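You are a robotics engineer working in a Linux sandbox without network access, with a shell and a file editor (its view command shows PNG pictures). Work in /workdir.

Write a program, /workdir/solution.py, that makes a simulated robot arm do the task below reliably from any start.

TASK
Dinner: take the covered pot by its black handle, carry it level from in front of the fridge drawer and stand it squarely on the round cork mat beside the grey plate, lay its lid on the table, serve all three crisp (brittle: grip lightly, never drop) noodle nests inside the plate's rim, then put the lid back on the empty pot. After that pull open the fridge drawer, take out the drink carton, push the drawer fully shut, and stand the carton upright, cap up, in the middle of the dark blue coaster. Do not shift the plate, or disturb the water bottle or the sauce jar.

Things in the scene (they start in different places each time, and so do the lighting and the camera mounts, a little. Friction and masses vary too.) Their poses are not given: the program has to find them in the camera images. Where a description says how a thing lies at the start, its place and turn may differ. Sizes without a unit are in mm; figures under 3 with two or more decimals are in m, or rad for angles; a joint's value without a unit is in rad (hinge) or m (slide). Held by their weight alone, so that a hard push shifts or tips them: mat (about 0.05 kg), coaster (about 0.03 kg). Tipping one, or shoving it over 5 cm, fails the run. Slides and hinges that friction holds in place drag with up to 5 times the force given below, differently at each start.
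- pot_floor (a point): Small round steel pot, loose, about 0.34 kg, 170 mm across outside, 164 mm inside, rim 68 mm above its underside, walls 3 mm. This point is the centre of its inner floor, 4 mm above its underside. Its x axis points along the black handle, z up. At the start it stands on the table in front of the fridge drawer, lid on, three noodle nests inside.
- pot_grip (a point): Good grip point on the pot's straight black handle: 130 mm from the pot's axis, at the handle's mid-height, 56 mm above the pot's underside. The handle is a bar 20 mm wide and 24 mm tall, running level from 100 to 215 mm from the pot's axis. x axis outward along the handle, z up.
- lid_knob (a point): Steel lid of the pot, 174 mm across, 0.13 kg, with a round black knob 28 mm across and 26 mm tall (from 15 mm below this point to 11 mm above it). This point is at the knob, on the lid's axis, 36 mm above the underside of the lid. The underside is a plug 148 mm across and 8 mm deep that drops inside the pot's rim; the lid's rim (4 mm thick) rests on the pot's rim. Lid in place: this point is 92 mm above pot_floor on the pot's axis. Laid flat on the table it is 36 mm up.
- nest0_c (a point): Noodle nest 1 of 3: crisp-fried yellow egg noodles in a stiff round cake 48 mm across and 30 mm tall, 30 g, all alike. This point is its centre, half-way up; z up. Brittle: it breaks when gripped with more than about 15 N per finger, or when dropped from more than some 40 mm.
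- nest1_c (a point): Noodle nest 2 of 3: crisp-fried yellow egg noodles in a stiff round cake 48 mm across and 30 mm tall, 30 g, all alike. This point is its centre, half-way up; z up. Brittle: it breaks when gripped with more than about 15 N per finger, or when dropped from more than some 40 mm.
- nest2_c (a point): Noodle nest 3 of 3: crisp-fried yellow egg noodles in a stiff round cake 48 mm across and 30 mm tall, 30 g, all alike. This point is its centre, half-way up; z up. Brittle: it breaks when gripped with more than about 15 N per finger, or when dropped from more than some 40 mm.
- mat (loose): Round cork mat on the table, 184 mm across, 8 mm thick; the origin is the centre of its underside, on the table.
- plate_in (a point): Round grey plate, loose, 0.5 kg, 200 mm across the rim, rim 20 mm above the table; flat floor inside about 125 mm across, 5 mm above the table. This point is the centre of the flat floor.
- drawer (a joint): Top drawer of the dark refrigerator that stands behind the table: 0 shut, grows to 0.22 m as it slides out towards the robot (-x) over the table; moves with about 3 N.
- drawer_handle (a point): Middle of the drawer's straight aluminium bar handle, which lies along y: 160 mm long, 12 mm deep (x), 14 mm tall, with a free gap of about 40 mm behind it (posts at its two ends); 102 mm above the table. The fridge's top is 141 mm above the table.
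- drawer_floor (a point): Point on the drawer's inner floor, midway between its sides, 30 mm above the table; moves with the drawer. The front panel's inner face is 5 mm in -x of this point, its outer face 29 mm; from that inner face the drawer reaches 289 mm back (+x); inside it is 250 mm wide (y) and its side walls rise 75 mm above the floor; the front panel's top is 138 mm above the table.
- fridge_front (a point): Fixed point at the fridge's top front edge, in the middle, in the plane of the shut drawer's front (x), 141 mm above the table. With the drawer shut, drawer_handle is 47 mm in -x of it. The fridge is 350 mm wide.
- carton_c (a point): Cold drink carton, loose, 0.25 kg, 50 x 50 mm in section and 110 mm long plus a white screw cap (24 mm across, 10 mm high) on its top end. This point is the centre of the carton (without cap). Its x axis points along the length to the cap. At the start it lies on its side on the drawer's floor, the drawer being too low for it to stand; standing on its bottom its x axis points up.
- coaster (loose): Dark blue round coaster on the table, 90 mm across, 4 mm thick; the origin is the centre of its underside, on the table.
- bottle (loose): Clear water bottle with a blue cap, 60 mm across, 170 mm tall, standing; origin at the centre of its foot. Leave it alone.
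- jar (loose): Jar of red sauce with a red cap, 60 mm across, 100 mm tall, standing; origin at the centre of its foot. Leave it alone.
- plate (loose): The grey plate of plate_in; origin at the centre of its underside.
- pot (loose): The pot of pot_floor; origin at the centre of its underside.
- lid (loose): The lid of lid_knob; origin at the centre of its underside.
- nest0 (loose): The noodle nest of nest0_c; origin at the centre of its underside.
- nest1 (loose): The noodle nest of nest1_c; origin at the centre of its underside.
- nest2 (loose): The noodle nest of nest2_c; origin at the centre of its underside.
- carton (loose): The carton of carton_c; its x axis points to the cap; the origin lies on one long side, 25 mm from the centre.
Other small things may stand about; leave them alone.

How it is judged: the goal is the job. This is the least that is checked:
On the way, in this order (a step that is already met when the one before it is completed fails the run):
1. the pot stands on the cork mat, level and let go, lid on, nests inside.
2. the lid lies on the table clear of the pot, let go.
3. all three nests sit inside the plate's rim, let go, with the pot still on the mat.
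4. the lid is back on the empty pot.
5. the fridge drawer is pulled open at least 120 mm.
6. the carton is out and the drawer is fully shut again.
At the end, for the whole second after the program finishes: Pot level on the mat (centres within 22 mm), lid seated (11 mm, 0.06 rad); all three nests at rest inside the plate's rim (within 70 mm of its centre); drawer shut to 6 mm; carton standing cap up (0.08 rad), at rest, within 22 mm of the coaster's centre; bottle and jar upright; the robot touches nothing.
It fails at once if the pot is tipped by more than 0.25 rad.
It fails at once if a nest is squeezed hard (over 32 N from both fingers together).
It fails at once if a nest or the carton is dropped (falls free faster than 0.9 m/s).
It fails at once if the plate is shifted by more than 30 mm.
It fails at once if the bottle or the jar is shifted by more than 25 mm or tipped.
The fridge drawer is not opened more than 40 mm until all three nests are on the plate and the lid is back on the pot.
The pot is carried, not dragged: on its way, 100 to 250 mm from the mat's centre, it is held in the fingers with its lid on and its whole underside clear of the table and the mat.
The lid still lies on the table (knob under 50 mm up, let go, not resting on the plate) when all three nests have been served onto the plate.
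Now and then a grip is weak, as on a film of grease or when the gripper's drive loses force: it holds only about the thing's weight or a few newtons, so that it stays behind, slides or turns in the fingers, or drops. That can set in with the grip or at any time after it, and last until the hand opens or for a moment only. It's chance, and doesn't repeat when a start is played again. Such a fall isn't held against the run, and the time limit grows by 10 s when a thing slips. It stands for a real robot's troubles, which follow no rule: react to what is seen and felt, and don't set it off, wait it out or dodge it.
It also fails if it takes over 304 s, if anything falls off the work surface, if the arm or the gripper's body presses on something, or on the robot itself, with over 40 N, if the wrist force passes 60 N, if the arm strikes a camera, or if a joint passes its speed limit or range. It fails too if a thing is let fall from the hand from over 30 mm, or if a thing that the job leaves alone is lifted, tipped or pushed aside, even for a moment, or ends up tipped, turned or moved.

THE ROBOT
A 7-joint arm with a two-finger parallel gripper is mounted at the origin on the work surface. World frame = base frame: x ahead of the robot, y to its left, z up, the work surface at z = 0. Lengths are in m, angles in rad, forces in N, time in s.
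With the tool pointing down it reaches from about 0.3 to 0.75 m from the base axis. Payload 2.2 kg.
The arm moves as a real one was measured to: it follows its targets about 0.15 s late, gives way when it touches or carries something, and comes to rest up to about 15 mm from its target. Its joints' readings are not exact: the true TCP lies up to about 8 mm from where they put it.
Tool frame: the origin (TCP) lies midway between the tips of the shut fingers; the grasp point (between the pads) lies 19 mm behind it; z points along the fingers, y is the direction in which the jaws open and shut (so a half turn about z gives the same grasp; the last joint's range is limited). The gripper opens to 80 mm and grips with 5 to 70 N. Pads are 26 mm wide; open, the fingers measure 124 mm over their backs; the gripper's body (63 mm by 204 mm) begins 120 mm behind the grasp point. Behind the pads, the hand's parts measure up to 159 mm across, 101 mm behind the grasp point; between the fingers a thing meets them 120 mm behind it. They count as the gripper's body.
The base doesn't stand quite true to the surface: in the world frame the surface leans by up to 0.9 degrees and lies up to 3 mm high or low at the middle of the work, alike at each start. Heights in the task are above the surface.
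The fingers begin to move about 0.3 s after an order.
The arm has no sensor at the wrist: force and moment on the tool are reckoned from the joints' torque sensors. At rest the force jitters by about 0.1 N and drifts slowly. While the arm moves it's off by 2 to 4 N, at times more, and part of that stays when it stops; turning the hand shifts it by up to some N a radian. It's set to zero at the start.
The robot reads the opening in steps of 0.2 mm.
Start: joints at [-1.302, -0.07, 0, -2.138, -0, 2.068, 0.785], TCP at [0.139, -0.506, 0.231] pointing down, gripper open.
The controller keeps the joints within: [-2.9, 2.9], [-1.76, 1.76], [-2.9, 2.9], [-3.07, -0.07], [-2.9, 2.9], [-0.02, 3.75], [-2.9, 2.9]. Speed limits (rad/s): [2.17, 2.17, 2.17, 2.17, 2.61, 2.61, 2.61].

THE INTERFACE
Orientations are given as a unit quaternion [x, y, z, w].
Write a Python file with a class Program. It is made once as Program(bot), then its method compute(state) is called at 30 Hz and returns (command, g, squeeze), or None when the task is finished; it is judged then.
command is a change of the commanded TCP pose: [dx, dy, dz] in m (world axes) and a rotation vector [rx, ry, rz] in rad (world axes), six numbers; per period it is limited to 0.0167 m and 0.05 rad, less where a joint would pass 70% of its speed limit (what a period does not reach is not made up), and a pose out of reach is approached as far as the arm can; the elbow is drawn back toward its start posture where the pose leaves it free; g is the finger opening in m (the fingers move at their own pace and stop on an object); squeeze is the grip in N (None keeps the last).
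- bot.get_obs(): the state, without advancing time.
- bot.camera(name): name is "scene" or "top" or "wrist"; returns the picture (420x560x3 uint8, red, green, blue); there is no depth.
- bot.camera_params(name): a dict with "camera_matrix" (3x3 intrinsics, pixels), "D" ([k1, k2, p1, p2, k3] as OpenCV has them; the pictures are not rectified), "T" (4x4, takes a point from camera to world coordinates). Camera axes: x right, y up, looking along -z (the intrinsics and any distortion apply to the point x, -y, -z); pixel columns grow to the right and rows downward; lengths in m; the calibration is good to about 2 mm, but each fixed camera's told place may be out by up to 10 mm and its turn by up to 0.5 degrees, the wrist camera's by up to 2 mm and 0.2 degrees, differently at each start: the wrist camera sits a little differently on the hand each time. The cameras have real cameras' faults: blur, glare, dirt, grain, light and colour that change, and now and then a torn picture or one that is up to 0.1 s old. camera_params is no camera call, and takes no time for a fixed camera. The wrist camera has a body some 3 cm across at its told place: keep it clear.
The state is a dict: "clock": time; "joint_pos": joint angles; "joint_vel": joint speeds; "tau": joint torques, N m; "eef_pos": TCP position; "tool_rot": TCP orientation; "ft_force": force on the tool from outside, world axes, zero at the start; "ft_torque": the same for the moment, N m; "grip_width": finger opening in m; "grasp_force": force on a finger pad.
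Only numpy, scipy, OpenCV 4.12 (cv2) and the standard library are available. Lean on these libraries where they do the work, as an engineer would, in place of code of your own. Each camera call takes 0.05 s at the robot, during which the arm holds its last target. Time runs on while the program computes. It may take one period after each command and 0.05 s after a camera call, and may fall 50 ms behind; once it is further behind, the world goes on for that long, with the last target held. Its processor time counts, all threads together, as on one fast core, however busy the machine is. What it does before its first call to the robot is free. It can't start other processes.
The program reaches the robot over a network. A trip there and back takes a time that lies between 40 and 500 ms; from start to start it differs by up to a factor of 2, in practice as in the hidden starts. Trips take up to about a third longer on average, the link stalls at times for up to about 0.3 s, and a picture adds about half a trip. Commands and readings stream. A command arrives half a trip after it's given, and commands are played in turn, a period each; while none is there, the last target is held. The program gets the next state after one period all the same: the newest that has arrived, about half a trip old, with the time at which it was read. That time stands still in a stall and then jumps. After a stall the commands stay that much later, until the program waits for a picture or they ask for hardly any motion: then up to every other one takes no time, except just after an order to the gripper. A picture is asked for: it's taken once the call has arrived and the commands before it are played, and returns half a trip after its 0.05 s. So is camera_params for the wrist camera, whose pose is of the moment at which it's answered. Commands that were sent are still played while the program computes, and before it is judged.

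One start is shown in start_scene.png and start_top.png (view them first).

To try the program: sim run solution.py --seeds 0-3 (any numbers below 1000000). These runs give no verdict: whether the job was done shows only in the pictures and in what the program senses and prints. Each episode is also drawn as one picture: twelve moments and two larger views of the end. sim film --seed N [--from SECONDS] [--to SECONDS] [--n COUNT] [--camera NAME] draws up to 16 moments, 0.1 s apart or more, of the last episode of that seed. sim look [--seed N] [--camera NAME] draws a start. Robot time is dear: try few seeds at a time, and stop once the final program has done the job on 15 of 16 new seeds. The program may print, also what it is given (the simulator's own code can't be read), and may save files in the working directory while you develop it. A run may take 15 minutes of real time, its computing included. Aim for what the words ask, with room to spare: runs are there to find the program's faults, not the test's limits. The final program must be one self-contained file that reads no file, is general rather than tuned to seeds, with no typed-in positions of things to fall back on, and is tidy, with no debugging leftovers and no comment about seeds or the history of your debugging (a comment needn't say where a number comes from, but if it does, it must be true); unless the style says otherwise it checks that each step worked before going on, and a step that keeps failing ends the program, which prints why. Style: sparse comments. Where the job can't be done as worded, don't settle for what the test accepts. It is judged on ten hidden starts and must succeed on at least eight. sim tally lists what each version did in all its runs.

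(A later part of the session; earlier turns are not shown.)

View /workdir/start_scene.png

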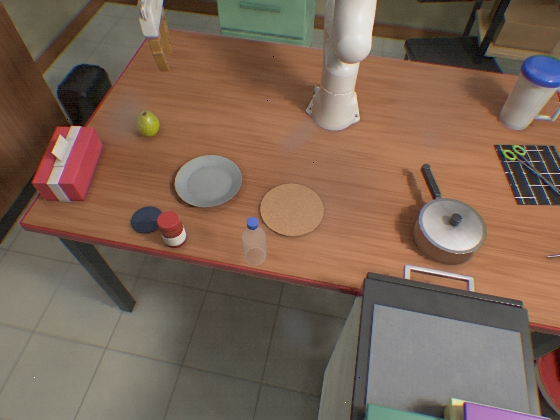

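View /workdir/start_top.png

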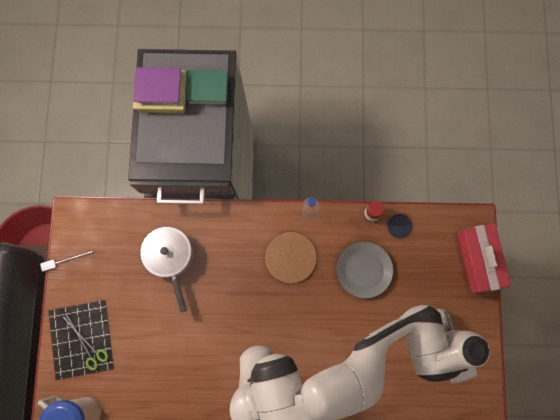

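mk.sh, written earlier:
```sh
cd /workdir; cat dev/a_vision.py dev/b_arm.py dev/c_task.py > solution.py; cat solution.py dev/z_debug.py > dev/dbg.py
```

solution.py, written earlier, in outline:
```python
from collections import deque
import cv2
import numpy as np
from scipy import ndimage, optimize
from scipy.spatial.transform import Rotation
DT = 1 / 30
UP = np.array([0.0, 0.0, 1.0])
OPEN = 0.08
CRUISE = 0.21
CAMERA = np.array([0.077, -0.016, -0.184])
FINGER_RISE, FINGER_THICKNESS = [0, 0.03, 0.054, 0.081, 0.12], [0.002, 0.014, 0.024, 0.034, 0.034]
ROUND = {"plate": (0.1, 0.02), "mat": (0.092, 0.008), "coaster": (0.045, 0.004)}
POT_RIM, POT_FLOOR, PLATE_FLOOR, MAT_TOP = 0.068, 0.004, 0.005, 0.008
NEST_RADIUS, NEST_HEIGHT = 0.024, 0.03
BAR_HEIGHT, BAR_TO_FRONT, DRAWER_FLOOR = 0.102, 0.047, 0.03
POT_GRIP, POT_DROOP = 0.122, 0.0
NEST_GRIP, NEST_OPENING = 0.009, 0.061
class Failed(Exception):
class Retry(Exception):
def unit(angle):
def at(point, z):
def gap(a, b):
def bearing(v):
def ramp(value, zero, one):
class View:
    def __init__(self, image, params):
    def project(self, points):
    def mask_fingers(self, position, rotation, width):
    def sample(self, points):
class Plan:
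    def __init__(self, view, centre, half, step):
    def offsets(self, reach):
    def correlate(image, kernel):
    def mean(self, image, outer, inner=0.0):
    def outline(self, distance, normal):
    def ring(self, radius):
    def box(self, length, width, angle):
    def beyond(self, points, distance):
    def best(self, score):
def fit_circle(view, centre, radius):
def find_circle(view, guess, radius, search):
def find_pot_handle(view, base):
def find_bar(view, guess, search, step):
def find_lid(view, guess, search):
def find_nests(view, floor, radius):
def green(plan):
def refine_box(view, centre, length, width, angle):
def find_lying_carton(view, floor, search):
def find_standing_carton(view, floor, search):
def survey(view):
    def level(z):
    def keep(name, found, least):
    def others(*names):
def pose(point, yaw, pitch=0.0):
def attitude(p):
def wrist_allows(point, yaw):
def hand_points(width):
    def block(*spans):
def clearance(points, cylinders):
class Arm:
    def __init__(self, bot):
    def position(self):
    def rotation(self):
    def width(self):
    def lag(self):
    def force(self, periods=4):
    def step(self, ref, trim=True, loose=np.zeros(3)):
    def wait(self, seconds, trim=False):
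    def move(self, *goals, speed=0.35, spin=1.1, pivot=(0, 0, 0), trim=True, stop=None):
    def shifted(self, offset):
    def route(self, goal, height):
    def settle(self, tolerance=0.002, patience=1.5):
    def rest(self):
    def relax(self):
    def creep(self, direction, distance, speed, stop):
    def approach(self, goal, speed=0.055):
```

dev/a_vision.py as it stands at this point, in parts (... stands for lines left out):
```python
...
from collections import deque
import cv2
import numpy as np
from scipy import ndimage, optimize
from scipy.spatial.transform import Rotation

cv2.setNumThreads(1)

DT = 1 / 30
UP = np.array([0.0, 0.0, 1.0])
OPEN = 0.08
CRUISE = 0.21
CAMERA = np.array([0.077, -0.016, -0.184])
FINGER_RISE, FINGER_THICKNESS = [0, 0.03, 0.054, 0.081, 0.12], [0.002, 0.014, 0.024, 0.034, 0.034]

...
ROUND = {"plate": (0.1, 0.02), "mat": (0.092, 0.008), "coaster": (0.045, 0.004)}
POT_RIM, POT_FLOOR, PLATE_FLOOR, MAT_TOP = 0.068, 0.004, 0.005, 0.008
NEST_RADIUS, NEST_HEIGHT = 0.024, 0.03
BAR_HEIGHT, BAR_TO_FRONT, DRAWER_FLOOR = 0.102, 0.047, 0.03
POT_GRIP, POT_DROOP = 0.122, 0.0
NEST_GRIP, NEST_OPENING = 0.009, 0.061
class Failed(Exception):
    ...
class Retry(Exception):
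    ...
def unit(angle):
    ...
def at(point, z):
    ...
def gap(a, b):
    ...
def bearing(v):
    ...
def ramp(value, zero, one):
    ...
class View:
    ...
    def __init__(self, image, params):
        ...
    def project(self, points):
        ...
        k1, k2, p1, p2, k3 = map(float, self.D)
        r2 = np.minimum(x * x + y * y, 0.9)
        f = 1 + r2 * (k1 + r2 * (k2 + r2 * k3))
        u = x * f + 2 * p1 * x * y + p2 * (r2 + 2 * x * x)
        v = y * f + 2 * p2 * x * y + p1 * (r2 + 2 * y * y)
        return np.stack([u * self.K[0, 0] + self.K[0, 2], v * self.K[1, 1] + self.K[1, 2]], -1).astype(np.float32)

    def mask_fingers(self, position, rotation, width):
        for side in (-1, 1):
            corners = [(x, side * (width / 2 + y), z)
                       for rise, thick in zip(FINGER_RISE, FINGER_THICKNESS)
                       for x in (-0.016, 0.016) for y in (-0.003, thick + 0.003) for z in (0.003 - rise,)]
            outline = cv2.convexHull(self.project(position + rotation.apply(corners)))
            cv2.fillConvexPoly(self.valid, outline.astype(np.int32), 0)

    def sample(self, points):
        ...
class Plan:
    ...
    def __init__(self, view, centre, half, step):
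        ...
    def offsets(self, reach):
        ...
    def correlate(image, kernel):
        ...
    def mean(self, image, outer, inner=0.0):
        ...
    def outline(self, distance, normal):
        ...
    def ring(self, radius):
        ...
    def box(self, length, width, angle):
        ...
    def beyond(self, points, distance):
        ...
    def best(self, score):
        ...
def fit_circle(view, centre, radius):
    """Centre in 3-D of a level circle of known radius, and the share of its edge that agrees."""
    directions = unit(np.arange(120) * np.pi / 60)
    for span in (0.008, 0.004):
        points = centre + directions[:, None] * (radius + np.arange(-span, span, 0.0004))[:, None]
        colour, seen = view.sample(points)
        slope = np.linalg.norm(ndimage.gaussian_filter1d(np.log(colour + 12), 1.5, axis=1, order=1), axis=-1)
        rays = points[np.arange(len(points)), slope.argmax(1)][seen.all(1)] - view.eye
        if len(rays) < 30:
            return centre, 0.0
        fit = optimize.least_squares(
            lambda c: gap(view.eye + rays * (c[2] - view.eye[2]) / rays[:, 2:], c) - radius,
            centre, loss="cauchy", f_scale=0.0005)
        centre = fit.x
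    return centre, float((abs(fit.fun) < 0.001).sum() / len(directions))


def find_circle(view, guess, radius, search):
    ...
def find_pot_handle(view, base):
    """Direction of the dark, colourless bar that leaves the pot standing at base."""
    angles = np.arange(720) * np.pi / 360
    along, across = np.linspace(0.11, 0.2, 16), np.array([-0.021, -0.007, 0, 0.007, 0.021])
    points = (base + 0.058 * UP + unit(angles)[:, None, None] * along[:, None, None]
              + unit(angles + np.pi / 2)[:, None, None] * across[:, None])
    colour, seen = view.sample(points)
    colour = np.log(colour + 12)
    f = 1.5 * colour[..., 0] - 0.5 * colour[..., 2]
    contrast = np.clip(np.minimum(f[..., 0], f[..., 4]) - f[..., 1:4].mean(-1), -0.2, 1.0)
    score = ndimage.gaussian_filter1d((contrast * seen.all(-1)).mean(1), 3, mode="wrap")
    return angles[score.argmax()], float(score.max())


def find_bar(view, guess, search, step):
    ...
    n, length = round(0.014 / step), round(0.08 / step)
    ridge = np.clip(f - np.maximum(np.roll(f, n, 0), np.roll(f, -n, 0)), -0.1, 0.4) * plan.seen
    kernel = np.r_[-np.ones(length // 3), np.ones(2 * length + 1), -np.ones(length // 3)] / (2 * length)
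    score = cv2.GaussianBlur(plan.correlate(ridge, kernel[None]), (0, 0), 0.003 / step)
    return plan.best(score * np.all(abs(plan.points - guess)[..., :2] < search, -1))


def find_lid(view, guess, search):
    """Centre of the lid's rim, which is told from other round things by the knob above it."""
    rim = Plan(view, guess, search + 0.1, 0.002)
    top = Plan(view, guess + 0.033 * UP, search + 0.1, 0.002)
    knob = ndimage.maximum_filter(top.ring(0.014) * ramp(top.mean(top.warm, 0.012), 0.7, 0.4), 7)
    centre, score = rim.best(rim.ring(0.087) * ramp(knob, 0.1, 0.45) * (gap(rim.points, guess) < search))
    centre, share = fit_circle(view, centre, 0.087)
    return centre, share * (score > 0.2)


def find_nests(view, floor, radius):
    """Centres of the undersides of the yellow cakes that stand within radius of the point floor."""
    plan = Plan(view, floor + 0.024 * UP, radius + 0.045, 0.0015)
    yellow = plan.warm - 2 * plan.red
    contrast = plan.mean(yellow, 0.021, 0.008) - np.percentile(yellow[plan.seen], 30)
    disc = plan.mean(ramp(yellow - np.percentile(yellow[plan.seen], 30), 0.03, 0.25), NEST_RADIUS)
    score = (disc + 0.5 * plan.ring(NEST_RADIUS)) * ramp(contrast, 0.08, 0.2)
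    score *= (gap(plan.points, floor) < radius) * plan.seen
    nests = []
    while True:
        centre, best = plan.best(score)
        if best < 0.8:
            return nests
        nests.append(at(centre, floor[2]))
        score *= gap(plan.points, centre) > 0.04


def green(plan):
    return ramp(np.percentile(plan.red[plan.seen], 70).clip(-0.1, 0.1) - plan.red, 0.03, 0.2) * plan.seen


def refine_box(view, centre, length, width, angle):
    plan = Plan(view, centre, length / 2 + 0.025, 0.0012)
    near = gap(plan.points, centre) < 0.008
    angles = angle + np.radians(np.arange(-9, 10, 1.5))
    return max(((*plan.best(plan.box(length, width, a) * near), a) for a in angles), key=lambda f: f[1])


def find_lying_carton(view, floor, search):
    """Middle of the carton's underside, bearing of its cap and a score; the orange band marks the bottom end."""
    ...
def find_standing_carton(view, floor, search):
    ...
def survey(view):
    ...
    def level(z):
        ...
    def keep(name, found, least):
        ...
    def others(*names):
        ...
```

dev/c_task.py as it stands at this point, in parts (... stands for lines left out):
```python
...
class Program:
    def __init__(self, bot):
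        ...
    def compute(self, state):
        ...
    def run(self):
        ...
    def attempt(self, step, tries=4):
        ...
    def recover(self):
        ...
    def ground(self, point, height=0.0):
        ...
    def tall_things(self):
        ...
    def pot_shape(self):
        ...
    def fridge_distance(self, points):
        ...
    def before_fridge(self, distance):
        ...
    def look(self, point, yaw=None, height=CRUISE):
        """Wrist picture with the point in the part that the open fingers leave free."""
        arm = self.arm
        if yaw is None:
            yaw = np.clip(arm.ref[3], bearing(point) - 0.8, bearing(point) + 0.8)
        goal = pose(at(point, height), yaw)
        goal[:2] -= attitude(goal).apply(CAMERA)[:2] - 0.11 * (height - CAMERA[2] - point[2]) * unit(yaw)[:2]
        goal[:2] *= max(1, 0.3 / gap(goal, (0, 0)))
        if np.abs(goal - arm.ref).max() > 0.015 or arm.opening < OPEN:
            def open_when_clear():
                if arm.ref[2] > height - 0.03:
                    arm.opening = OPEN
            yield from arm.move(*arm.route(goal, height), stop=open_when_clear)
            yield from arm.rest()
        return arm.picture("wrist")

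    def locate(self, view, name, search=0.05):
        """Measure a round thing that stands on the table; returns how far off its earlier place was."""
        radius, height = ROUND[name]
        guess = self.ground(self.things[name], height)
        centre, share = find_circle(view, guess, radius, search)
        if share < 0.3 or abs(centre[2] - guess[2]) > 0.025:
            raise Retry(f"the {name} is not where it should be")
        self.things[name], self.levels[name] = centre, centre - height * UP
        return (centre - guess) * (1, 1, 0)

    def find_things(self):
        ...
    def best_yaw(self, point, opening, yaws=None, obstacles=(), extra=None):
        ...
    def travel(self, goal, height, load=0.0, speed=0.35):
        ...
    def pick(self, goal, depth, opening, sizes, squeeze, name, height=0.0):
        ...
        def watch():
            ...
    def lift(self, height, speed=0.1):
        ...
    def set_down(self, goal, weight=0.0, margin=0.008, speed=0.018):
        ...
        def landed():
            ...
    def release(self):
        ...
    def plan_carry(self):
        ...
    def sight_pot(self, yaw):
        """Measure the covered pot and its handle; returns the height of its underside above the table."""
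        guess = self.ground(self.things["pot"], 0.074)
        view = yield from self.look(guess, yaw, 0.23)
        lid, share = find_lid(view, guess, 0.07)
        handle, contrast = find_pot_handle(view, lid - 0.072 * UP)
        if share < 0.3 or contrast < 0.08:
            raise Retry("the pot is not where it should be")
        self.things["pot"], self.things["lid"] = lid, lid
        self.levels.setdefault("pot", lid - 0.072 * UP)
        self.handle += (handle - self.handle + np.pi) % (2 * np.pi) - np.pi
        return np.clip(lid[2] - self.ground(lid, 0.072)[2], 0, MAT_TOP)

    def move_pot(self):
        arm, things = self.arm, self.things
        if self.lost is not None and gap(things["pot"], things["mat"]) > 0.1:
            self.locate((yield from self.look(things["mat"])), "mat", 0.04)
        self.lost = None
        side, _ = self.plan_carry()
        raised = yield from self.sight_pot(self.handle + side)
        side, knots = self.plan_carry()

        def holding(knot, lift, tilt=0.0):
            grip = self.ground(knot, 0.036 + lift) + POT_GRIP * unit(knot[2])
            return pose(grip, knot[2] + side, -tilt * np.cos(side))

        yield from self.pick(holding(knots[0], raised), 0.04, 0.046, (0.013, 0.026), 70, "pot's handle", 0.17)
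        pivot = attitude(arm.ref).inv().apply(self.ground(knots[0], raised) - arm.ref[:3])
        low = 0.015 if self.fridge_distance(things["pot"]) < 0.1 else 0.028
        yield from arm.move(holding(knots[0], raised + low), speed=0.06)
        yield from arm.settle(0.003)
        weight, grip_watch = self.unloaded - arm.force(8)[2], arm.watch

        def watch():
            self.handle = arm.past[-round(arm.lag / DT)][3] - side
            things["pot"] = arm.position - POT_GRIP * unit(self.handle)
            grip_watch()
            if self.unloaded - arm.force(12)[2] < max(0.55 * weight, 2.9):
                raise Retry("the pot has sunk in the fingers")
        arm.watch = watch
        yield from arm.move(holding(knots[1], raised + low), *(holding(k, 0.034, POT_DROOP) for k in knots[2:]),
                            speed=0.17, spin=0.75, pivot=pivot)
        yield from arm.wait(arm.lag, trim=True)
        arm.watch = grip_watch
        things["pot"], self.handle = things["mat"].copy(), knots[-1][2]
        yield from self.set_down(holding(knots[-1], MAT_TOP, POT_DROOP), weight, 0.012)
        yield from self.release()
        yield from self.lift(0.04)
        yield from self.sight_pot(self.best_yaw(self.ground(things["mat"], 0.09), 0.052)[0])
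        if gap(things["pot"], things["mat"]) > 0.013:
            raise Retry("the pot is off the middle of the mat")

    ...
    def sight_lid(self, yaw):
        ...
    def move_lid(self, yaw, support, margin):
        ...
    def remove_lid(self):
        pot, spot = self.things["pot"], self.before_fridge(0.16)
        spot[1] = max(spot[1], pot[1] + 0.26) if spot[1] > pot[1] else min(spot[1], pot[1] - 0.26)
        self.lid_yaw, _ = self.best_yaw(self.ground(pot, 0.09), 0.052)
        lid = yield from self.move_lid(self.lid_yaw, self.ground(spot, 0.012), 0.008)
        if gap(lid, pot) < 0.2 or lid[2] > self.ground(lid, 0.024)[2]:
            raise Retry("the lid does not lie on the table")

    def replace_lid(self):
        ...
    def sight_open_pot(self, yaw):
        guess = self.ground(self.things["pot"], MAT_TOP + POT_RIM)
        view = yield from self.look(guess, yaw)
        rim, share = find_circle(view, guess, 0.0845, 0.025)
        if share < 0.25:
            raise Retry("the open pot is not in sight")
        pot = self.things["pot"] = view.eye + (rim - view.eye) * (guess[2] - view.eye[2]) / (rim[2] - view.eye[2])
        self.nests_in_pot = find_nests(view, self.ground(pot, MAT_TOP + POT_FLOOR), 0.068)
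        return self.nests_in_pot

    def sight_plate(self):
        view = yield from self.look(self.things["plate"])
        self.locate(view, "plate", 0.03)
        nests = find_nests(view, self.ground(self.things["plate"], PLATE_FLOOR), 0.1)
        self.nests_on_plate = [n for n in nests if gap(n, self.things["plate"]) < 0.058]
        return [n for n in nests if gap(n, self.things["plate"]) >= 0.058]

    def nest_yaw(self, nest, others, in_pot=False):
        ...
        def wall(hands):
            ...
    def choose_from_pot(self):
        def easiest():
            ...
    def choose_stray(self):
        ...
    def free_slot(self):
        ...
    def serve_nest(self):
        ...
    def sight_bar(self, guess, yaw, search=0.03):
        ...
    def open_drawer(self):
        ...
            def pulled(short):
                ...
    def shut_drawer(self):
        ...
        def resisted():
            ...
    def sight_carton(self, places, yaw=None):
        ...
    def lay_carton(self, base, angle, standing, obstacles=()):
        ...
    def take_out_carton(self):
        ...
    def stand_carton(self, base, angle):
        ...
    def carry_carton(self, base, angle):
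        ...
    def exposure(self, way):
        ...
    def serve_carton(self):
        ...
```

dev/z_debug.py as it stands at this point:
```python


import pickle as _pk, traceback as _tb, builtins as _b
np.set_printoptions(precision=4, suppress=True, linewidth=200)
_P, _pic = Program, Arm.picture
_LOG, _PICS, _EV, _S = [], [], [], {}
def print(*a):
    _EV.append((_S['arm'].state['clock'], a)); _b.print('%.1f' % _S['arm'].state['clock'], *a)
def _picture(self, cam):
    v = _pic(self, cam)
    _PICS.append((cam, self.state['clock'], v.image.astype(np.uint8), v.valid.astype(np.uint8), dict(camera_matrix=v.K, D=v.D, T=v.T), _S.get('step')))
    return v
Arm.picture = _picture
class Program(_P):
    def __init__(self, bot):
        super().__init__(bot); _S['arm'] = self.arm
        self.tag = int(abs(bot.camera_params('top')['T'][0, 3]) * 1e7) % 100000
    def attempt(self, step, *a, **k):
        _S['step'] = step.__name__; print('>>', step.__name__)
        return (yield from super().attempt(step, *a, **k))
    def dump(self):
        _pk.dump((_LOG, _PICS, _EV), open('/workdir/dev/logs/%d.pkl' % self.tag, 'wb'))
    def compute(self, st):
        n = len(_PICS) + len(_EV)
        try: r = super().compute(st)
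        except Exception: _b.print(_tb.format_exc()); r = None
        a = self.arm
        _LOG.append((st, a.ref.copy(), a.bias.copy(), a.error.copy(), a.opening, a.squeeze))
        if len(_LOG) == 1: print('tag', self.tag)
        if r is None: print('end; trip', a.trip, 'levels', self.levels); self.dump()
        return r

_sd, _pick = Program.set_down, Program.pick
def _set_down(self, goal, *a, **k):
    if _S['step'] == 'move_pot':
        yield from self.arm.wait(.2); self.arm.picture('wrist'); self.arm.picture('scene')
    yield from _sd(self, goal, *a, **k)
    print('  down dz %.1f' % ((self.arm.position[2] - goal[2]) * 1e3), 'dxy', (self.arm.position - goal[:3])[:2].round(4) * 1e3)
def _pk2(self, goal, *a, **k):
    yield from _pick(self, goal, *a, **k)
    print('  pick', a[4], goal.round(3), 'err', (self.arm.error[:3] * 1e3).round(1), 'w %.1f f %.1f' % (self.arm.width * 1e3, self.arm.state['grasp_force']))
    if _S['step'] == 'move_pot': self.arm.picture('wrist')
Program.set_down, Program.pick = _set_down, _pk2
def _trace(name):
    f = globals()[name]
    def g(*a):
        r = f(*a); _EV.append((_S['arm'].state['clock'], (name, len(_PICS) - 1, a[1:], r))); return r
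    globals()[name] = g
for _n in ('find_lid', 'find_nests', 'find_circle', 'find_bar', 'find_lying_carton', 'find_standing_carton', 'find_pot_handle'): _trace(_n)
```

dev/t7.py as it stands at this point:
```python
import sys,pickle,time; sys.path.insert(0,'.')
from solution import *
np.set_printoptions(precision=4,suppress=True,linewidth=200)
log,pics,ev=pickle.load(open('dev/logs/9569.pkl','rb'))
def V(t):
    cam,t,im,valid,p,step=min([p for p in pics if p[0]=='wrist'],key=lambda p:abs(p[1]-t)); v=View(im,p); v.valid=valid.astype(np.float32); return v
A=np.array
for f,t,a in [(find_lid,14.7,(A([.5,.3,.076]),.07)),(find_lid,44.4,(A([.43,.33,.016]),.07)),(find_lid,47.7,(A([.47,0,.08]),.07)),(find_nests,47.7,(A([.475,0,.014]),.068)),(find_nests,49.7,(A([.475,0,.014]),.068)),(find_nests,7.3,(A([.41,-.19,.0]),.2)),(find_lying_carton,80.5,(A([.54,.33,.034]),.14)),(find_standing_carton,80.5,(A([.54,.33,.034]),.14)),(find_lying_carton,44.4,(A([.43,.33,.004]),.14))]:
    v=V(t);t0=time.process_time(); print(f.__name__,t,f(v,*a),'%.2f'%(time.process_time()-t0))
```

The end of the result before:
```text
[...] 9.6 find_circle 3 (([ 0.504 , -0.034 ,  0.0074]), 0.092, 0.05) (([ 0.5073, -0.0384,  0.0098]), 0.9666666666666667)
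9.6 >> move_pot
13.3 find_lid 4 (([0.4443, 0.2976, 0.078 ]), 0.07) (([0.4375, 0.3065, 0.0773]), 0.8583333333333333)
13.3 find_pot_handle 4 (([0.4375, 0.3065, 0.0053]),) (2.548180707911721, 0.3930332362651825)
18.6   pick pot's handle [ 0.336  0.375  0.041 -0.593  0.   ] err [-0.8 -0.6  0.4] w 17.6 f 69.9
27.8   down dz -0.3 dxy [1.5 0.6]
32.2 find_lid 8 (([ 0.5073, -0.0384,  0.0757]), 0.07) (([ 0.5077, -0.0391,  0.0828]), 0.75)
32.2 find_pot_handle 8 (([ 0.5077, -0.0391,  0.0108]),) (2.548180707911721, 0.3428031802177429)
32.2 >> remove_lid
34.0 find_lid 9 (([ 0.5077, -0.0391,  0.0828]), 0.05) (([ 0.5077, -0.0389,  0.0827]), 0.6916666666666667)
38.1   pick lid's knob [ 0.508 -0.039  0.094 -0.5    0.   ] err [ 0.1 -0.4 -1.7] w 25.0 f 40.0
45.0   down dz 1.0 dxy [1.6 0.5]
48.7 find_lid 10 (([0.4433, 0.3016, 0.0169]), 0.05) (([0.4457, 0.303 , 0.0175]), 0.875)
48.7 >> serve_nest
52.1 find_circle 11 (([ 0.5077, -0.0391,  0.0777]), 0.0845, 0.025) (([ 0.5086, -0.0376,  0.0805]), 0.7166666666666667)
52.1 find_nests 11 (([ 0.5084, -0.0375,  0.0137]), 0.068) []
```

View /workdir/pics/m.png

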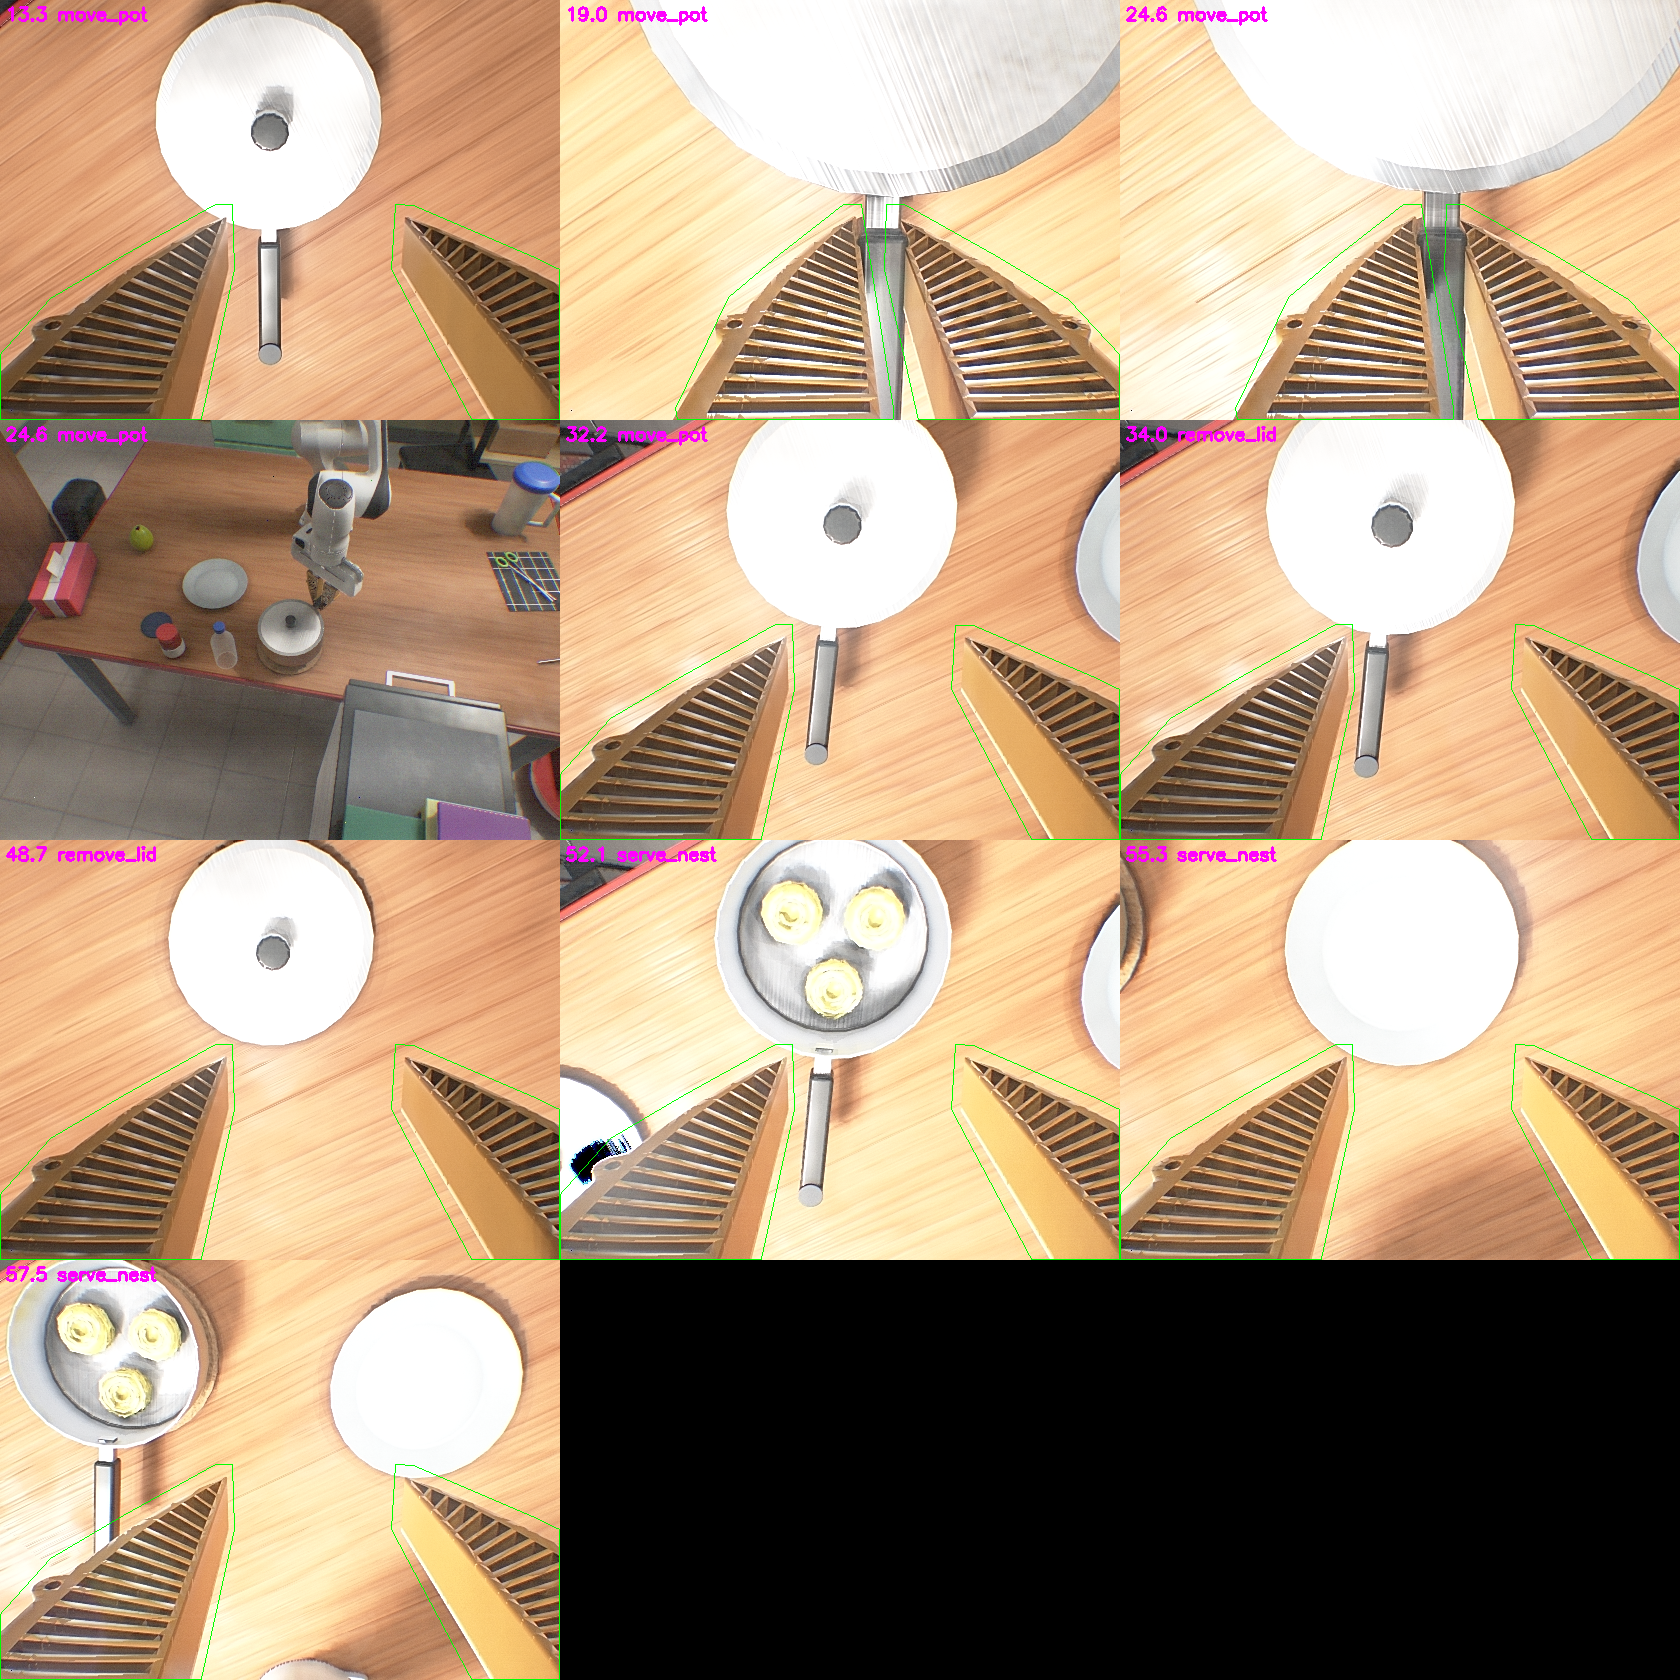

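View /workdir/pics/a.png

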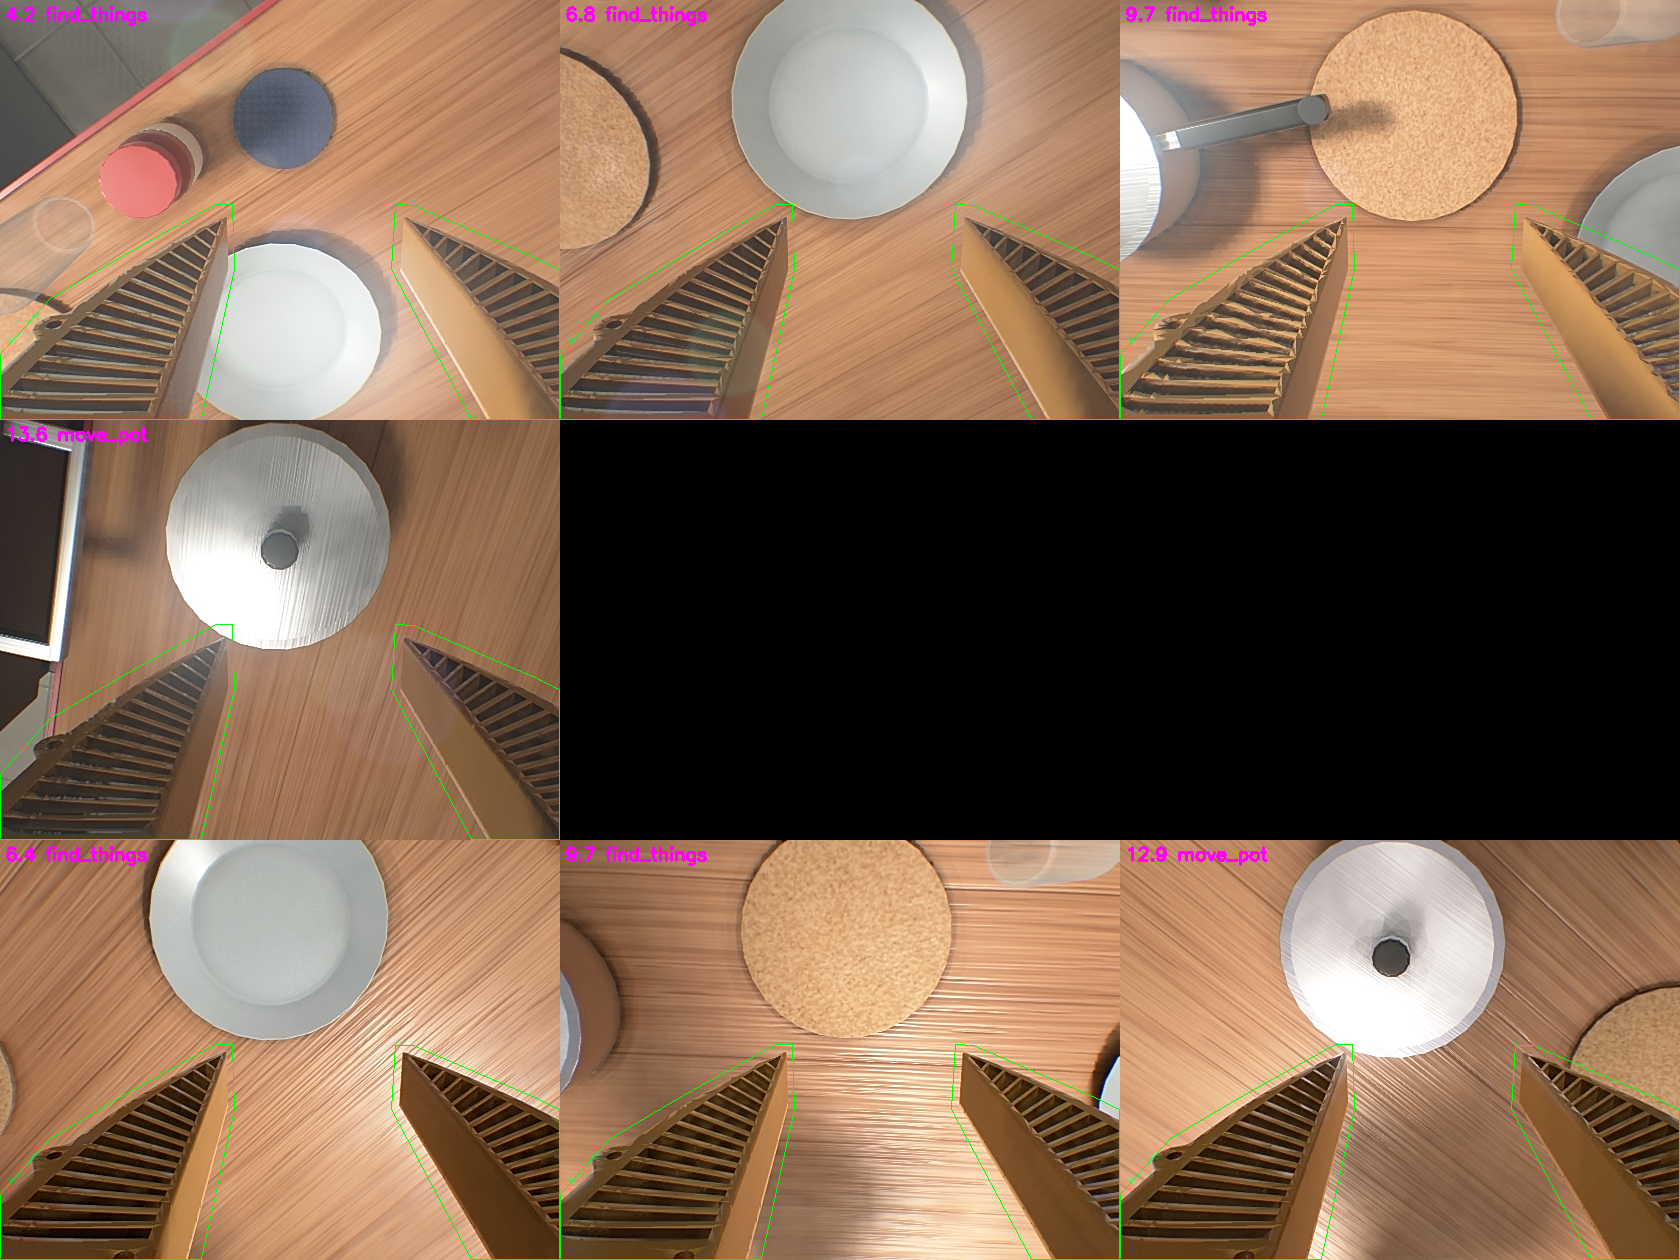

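```bash
cd /workdir; python3 - <<'E'
s=open('dev/a_vision.py').read()
a=s.index('def find_lid'); b=s.index('def green')
s=s[:a]+'''def find_lid(view, guess, search):
    """Centre of the lid's rim, which is told from other round things by the knob above it."""
    rim = Plan(view, guess, search + 0.1, 0.002)
    top = Plan(view, guess + 0.033 * UP, search + 0.1, 0.002)
    knob = ndimage.maximum_filter(top.ring(0.014) * ramp(top.mean(top.warm, 0.012), 0.7, 0.4), 9)
    centre, _ = rim.best(rim.ring(0.087) * ramp(knob, 0.1, 0.5) * (gap(rim.points, guess) < search))
    centre, share = fit_circle(view, centre, 0.087)
    top = Plan(view, centre + 0.035 * UP, 0.03, 0.001)
    _, knob = top.best(top.ring(0.0135) * (gap(top.points, centre) < 0.006))
    return centre, share * (knob > 0.35)


def find_nests(view, floor, radius):
    """Centres of the undersides of the yellow cakes that stand within radius of the point floor."""
    plan = Plan(view, floor + 0.024 * UP, radius + 0.04, 0.0012 if radius < 0.1 else 0.002)
    inside = (gap(plan.points, floor) < radius) & plan.seen
    if not inside.any():
        return []
    yellow = plan.warm - 2 * plan.red
    yellow -= np.percentile(yellow[gap(plan.points, floor) < max(radius, 0.06)], 20)
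    strength = max(plan.mean(yellow, 0.021)[inside].max(), 0.1)
    mask = ramp(yellow, 0.2 * strength, 0.6 * strength)
    score = plan.mean(mask, NEST_RADIUS) - 0.7 * plan.mean(mask, 0.031, 0.025) + 0.3 * plan.ring(NEST_RADIUS)
    score *= inside
    nests = []
    while True:
        centre, best = plan.best(score)
        if DEBUG: print('   ', centre, round(best, 2), round(strength, 2))
        if best < 0.55:
            return nests
        nests.append(at(centre, floor[2]))
        score *= gap(plan.points, centre) > 0.04


'''+s[b:]
s=s.replace("f = 1.5 * colour[..., 0] - 0.5 * colour[..., 2]","f = colour[..., 0] - colour[..., 2] + 0.6 * colour.mean(-1)")
s=s.replace("DT = 1 / 30","DEBUG = False\nDT = 1 / 30")
open('dev/a_vision.py','w').write(s)
s=open('dev/c_task.py').read()
s=s.replace("0.11 * (height - CAMERA","0.08 * (height - CAMERA")
s=s.replace("view = yield from self.look(guess, yaw, 0.23)\n        lid,","ahead = 0.09 * ramp(np.cos(yaw - self.handle), 0, 0.7)\n        view = yield from self.look(guess + ahead * unit(yaw), yaw, 0.23)\n        lid,")
s=s.replace('''        self.things[name], self.levels[name] = centre, centre - height * UP
''','''        if radius > 0.08:
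            self.levels.setdefault(name, centre - height * UP)
        self.things[name] = view.onto(centre, self.ground(centre, height)[2])
''')
s=s.replace("view.eye + (rim - view.eye) * (guess[2] - view.eye[2]) / (rim[2] - view.eye[2])","view.onto(rim, guess[2])")
s=s.replace('PLATE_FLOOR), 0.1)','PLATE_FLOOR), 0.085)')
s=s.replace('''        yield from self.sight_pot(self.best_yaw(self.ground(things["mat"], 0.09), 0.052)[0])
        if gap''','''        self.lid_yaw, _ = self.best_yaw(self.ground(things["mat"], 0.09), 0.054)
        things["lid"] = self.ground(things["mat"], 0.08)
        things["pot"] = yield from self.sight_lid(self.lid_yaw)
        if gap''')
s=s.replace('''        self.lid_yaw, _ = self.best_yaw(self.ground(pot, 0.09), 0.052)
''','')
s=s.replace('''self.things["pot"], self.things["lid"] = lid, lid''','''self.things["pot"] = lid''')
open('dev/c_task.py','w').write(s)
s=open('dev/a_vision.py').read()
s=s.replace('''    def mask_fingers''','''    def onto(self, points, z):
        """Where the lines of sight through these points meet the level z."""
        rays = points - self.eye
        return self.eye + rays * (z - self.eye[2]) / rays[..., 2:]

    def mask_fingers''')
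s=s.replace('''        rays = points[np.arange(len(points)), slope.argmax(1)][seen.all(1)] - view.eye
        if len(rays) < 30:''','''        edge = points[np.arange(len(points)), slope.argmax(1)][seen.all(1)]
        if len(edge) < 30:''')
s=s.replace('''        fit = optimize.least_squares(
            lambda c: gap(view.eye + rays * (c[2] - view.eye[2]) / rays[:, 2:], c) - radius,
            centre, loss="cauchy", f_scale=0.0005)''','''        fit = optimize.least_squares(lambda c: gap(view.onto(edge, c[2]), c) - radius, centre,
                                     loss="cauchy", f_scale=0.0005)''')
open('dev/a_vision.py','w').write(s)
s=open('dev/z_debug.py').read()
s=s.replace("import pickle as _pk,","import time as _t, pickle as _pk,").replace("_S['arm'] = self.arm\n","_S['arm'] = self.arm; _S['t0'] = _t.time()\n").replace("print('end; trip', a.trip, 'levels', self.levels)","print('end; trip %.3f wall %.0f' % (a.trip, _t.time() - _S['t0']), 'levels', [round(v[2] * 1e3, 1) for v in self.levels.values()])").replace("clock'], a)); _b.print","clock'], tuple(map(str, a)))); _b.print")
s=s.replace("    if _S['step'] == 'move_pot':\n        yield from self.arm.wait(.2); self.arm.picture('wrist'); self.arm.picture('scene')\n","").replace("    if _S['step'] == 'move_pot': self.arm.picture('wrist')\n","")
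open('dev/z_debug.py','w').write(s)
E
sh dev/mk.sh; cat > dev/replay.py <<'E'
import sys,pickle,time,glob; sys.path.insert(0,'.')
import solution as S, numpy as np
np.set_printoptions(precision=4,suppress=True,linewidth=220,legacy='1.25')
S.DEBUG=True
def V(p):
    v=S.View(p[2],p[4]); v.valid=p[3].astype(np.float32); return v
if __name__=='__main__':
  for f in [f'dev/logs/{t}.pkl' for t in sys.argv[2:]] or sorted(glob.glob('dev/logs/*')):
    log,pics,ev=pickle.load(open(f,'rb'))
    for t,e in ev:
        if e[0]==sys.argv[1]:
            t0=time.process_time(); r=getattr(S,e[0])(V(pics[e[1]]),*e[2])
            print(f[9:-4],'%.1f'%t,str(r).replace('array',''),'| was',str(e[3]).replace('array',''),'%.2fs'%(time.process_time()-t0))
E
sed -i 's/^from solution import \*/import solution; solution.DEBUG=True\nfrom solution import */' dev/t7.py; python3 dev/t7.py | head -24; python3 dev/replay.py find_nests 34143 | head -30;  python3 dev/replay.py find_lid; python3 dev/replay.py find_pot_handle
```

```text
find_lid 14.7 (array([0.5015, 0.3064, 0.0759]), 0.7166666666666667) 0.14
find_lid 44.4 (array([0.4357, 0.3313, 0.0165]), 0.9583333333333334) 0.14
find_lid 47.7 (array([ 0.476 , -0.0036,  0.0666]), 0.0) 0.15
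    [0.4774 0.0324 0.038 ] 1.26 0.35
    [ 0.439 -0.018  0.038] 1.24 0.35
    [ 0.5146 -0.0264  0.038 ] 1.23 0.35
    [ 0.4738 -0.0612  0.038 ] 0.07 0.35
find_nests 47.7 [array([0.4774, 0.0324, 0.014 ]), array([ 0.439, -0.018,  0.014]), array([ 0.5146, -0.0264,  0.014 ])] 0.15
    [0.4774 0.0336 0.038 ] 1.25 0.36
    [ 0.5146 -0.0252  0.038 ] 1.22 0.36
    [ 0.4378 -0.0168  0.038 ] 1.21 0.36
    [ 0.4726 -0.06    0.038 ] 0.06 0.36
find_nests 49.7 [array([0.4774, 0.0336, 0.014 ]), array([ 0.5146, -0.0252,  0.014 ]), array([ 0.4378, -0.0168,  0.014 ])] 0.14
    [ 0.476 -0.08   0.024] 0.54 0.13
find_nests 7.3 [] 0.36
find_lying_carton 80.5 (array([0.529 , 0.3172, 0.034 ]), np.float64(0.27052603405912107), 0.6355907320976257) 0.95
find_standing_carton 80.5 (array([0.5152, 0.3148, 0.034 ]), np.float64(0.23561944901923448), 0.20149832963943481) 0.69
find_lying_carton 44.4 (array([0.428, 0.244, 0.004]), np.float64(2.9845130209103035), 0.21091070771217346) 0.96
    [ 0.5456 -0.0207  0.0377] 1.03 0.17
    [ 0.4772 -0.0195  0.0377] 0.97 0.17
    [ 0.5108 -0.0771  0.0377] 0.96 0.17
    [ 0.4664 -0.0735  0.0377] 0.06 0.17
34143 52.1 [([ 0.5456, -0.0207,  0.0137]), ([ 0.4772, -0.0195,  0.0137]), ([ 0.5108, -0.0771,  0.0137])] | was [] 0.17s
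    [ 0.2641 -0.2354  0.0287] 0.16 0.1
34143 55.3 [] | was [] 0.10s
    [ 0.5113 -0.0834  0.0247] 0.98 0.24
    [ 0.5473 -0.0274  0.0247] 0.93 0.24
    [ 0.4773 -0.0254  0.0247] 0.9 0.24
    [ 0.5113 -0.2134  0.0247] 0.58 0.24
    [ 0.4473 -0.1614  0.0247] 0.49 0.24
34143 57.5 [([ 0.5113, -0.0834,  0.0007]), ([ 0.5473, -0.0274,  0.0007]), ([ 0.4773, -0.0254,  0.0007]), ([ 0.5113, -0.2134,  0.0007])] | was [([ 0.5498, -0.0219,  0.0007]), ([ 0.4763, -0.0264,  0.0007]), ([ 0.5123, -0.0849,  0.0007])] 0.28s
    [ 0.3853 -0.0554  0.025 ] 0.54 0.17
34143 59.3 [] | was [] 0.35s
    [ 0.5133 -0.0794  0.0245] 0.95 0.22
    [ 0.5493 -0.0214  0.0245] 0.94 0.22
    [ 0.5833 -0.2034  0.0245] 0.7 0.22
    [ 0.5213 -0.2014  0.0245] 0.54 0.22
34143 61.5 [([ 0.5133, -0.0794,  0.0005]), ([ 0.5493, -0.0214,  0.0005]), ([ 0.5833, -0.2034,  0.0005])] | was [([ 0.5498, -0.0219,  0.0005])] 0.39s
    [ 0.5455 -0.0201  0.0377] 1.03 0.17
    [ 0.4771 -0.0189  0.0377] 0.97 0.17
    [ 0.5107 -0.0765  0.0377] 0.96 0.17
    [0.5143 0.0195 0.0377] 0.06 0.17
34143 64.1 [([ 0.5455, -0.0201,  0.0137]), ([ 0.4771, -0.0189,  0.0137]), ([ 0.5107, -0.0765,  0.0137])] | was [] 0.16s
    [ 0.2641 -0.2358  0.0287] 0.16 0.1
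34143 67.3 [] | was [] 0.11s
    [ 0.5132 -0.0833  0.0247] 0.98 0.24
    [ 0.5472 -0.0273  0.0247] 0.94 0.24
    [ 0.4772 -0.0253  0.0247] 0.89 0.24
28329 12.9 (([0.4026, 0.288 , 0.074 ]), 0.7916666666666666) | was (([0.4026, 0.288 , 0.074 ]), 0.7916666666666666) 0.17s
28329 13.3 (([0.4028, 0.2878, 0.0739]), 0.8) | was (([0.4028, 0.2878, 0.0739]), 0.8) 0.14s
28329 13.7 (([0.4028, 0.2878, 0.074 ]), 0.8) | was (([0.4028, 0.2878, 0.074 ]), 0.8) 0.15s
28329 14.2 (([0.4029, 0.2878, 0.0739]), 0.8) | was (([0.4029, 0.2878, 0.0739]), 0.8) 0.15s
34143 13.3 (([0.4375, 0.3065, 0.0773]), 0.8583333333333333) | was (([0.4375, 0.3065, 0.0773]), 0.8583333333333333) 0.15s
34143 32.2 (([ 0.5077, -0.0391,  0.0828]), 0.75) | was (([ 0.5077, -0.0391,  0.0828]), 0.75) 0.14s
34143 34.0 (([ 0.5077, -0.0389,  0.0827]), 0.6916666666666667) | was (([ 0.5077, -0.0389,  0.0827]), 0.6916666666666667) 0.12s
34143 48.7 (([0.4457, 0.303 , 0.0175]), 0.875) | was (([0.4457, 0.303 , 0.0175]), 0.875) 0.13s
58906 13.6 (([0.451 , 0.2661, 0.0755]), 0.8833333333333333) | was (([0.451 , 0.2661, 0.0755]), 0.8833333333333333) 0.14s
58906 14.0 (([0.4511, 0.2661, 0.0755]), 0.8833333333333333) | was (([0.4511, 0.2661, 0.0755]), 0.8833333333333333) 0.15s
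58906 14.4 (([0.451 , 0.2661, 0.0755]), 0.8833333333333333) | was (([0.451 , 0.2661, 0.0755]), 0.8833333333333333) 0.15s
58906 14.7 (([0.451 , 0.2661, 0.0755]), 0.8833333333333333) | was (([0.451 , 0.2661, 0.0755]), 0.8833333333333333) 0.14s
28329 0.0 (0.6894050545377601, 0.41428372263908386) | was (0.6894050545377601, 0.4633798897266388) 0.04s
28329 12.9 (4.4418629463255686, 0.006813953164964914) | was (4.4418629463255686, 0.006369748152792454) 0.03s
28329 13.3 (4.4418629463255686, 0.0075322906486690044) | was (4.4418629463255686, 0.0075896973721683025) 0.03s
28329 13.7 (4.4418629463255686, 0.007050643675029278) | was (4.4418629463255686, 0.0074907951056957245) 0.03s
28329 14.2 (4.4418629463255686, 0.007316433824598789) | was (4.4418629463255686, 0.007198527455329895) 0.03s
34143 0.0 (2.539454061651749, 0.24806255102157593) | was (2.548180707911721, 0.2433200180530548) 0.03s
34143 13.3 (2.539454061651749, 0.3510768413543701) | was (2.548180707911721, 0.3930332362651825) 0.03s
34143 32.2 (2.548180707911721, 0.3260990083217621) | was (2.548180707911721, 0.3428031802177429) 0.03s
58906 0.0 (4.939281783143953, 0.3666589856147766) | was (4.939281783143953, 0.34431079030036926) 0.02s
58906 13.6 (0.20943951023931953, 0.04558156058192253) | was (0.20943951023931953, 0.07248371094465256) 0.02s
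58906 14.0 (0.20943951023931953, 0.04565860703587532) | was (0.20943951023931953, 0.07254275679588318) 0.02s
58906 14.4 (0.20943951023931953, 0.0464215949177742) | was (0.20943951023931953, 0.07370595633983612) 0.02s
58906 14.7 (0.20943951023931953, 0.04681345075368881) | was (0.20943951023931953, 0.07422058284282684) 0.02s
Traceback (most recent call last):
  File "/workdir/dev/replay.py", line 11, in <module>
    if e[0]==sys.argv[1]:
       ^^^^^^^^^^^^^^^^^
ValueError: The truth value of an array with more than one element is ambiguous. Use a.any() or a.all()
Traceback (most recent call last):
  File "/workdir/dev/replay.py", line 11, in <module>
    if e[0]==sys.argv[1]:
       ^^^^^^^^^^^^^^^^^
ValueError: The truth value of an array with more than one element is ambiguous. Use a.any() or a.all()
```

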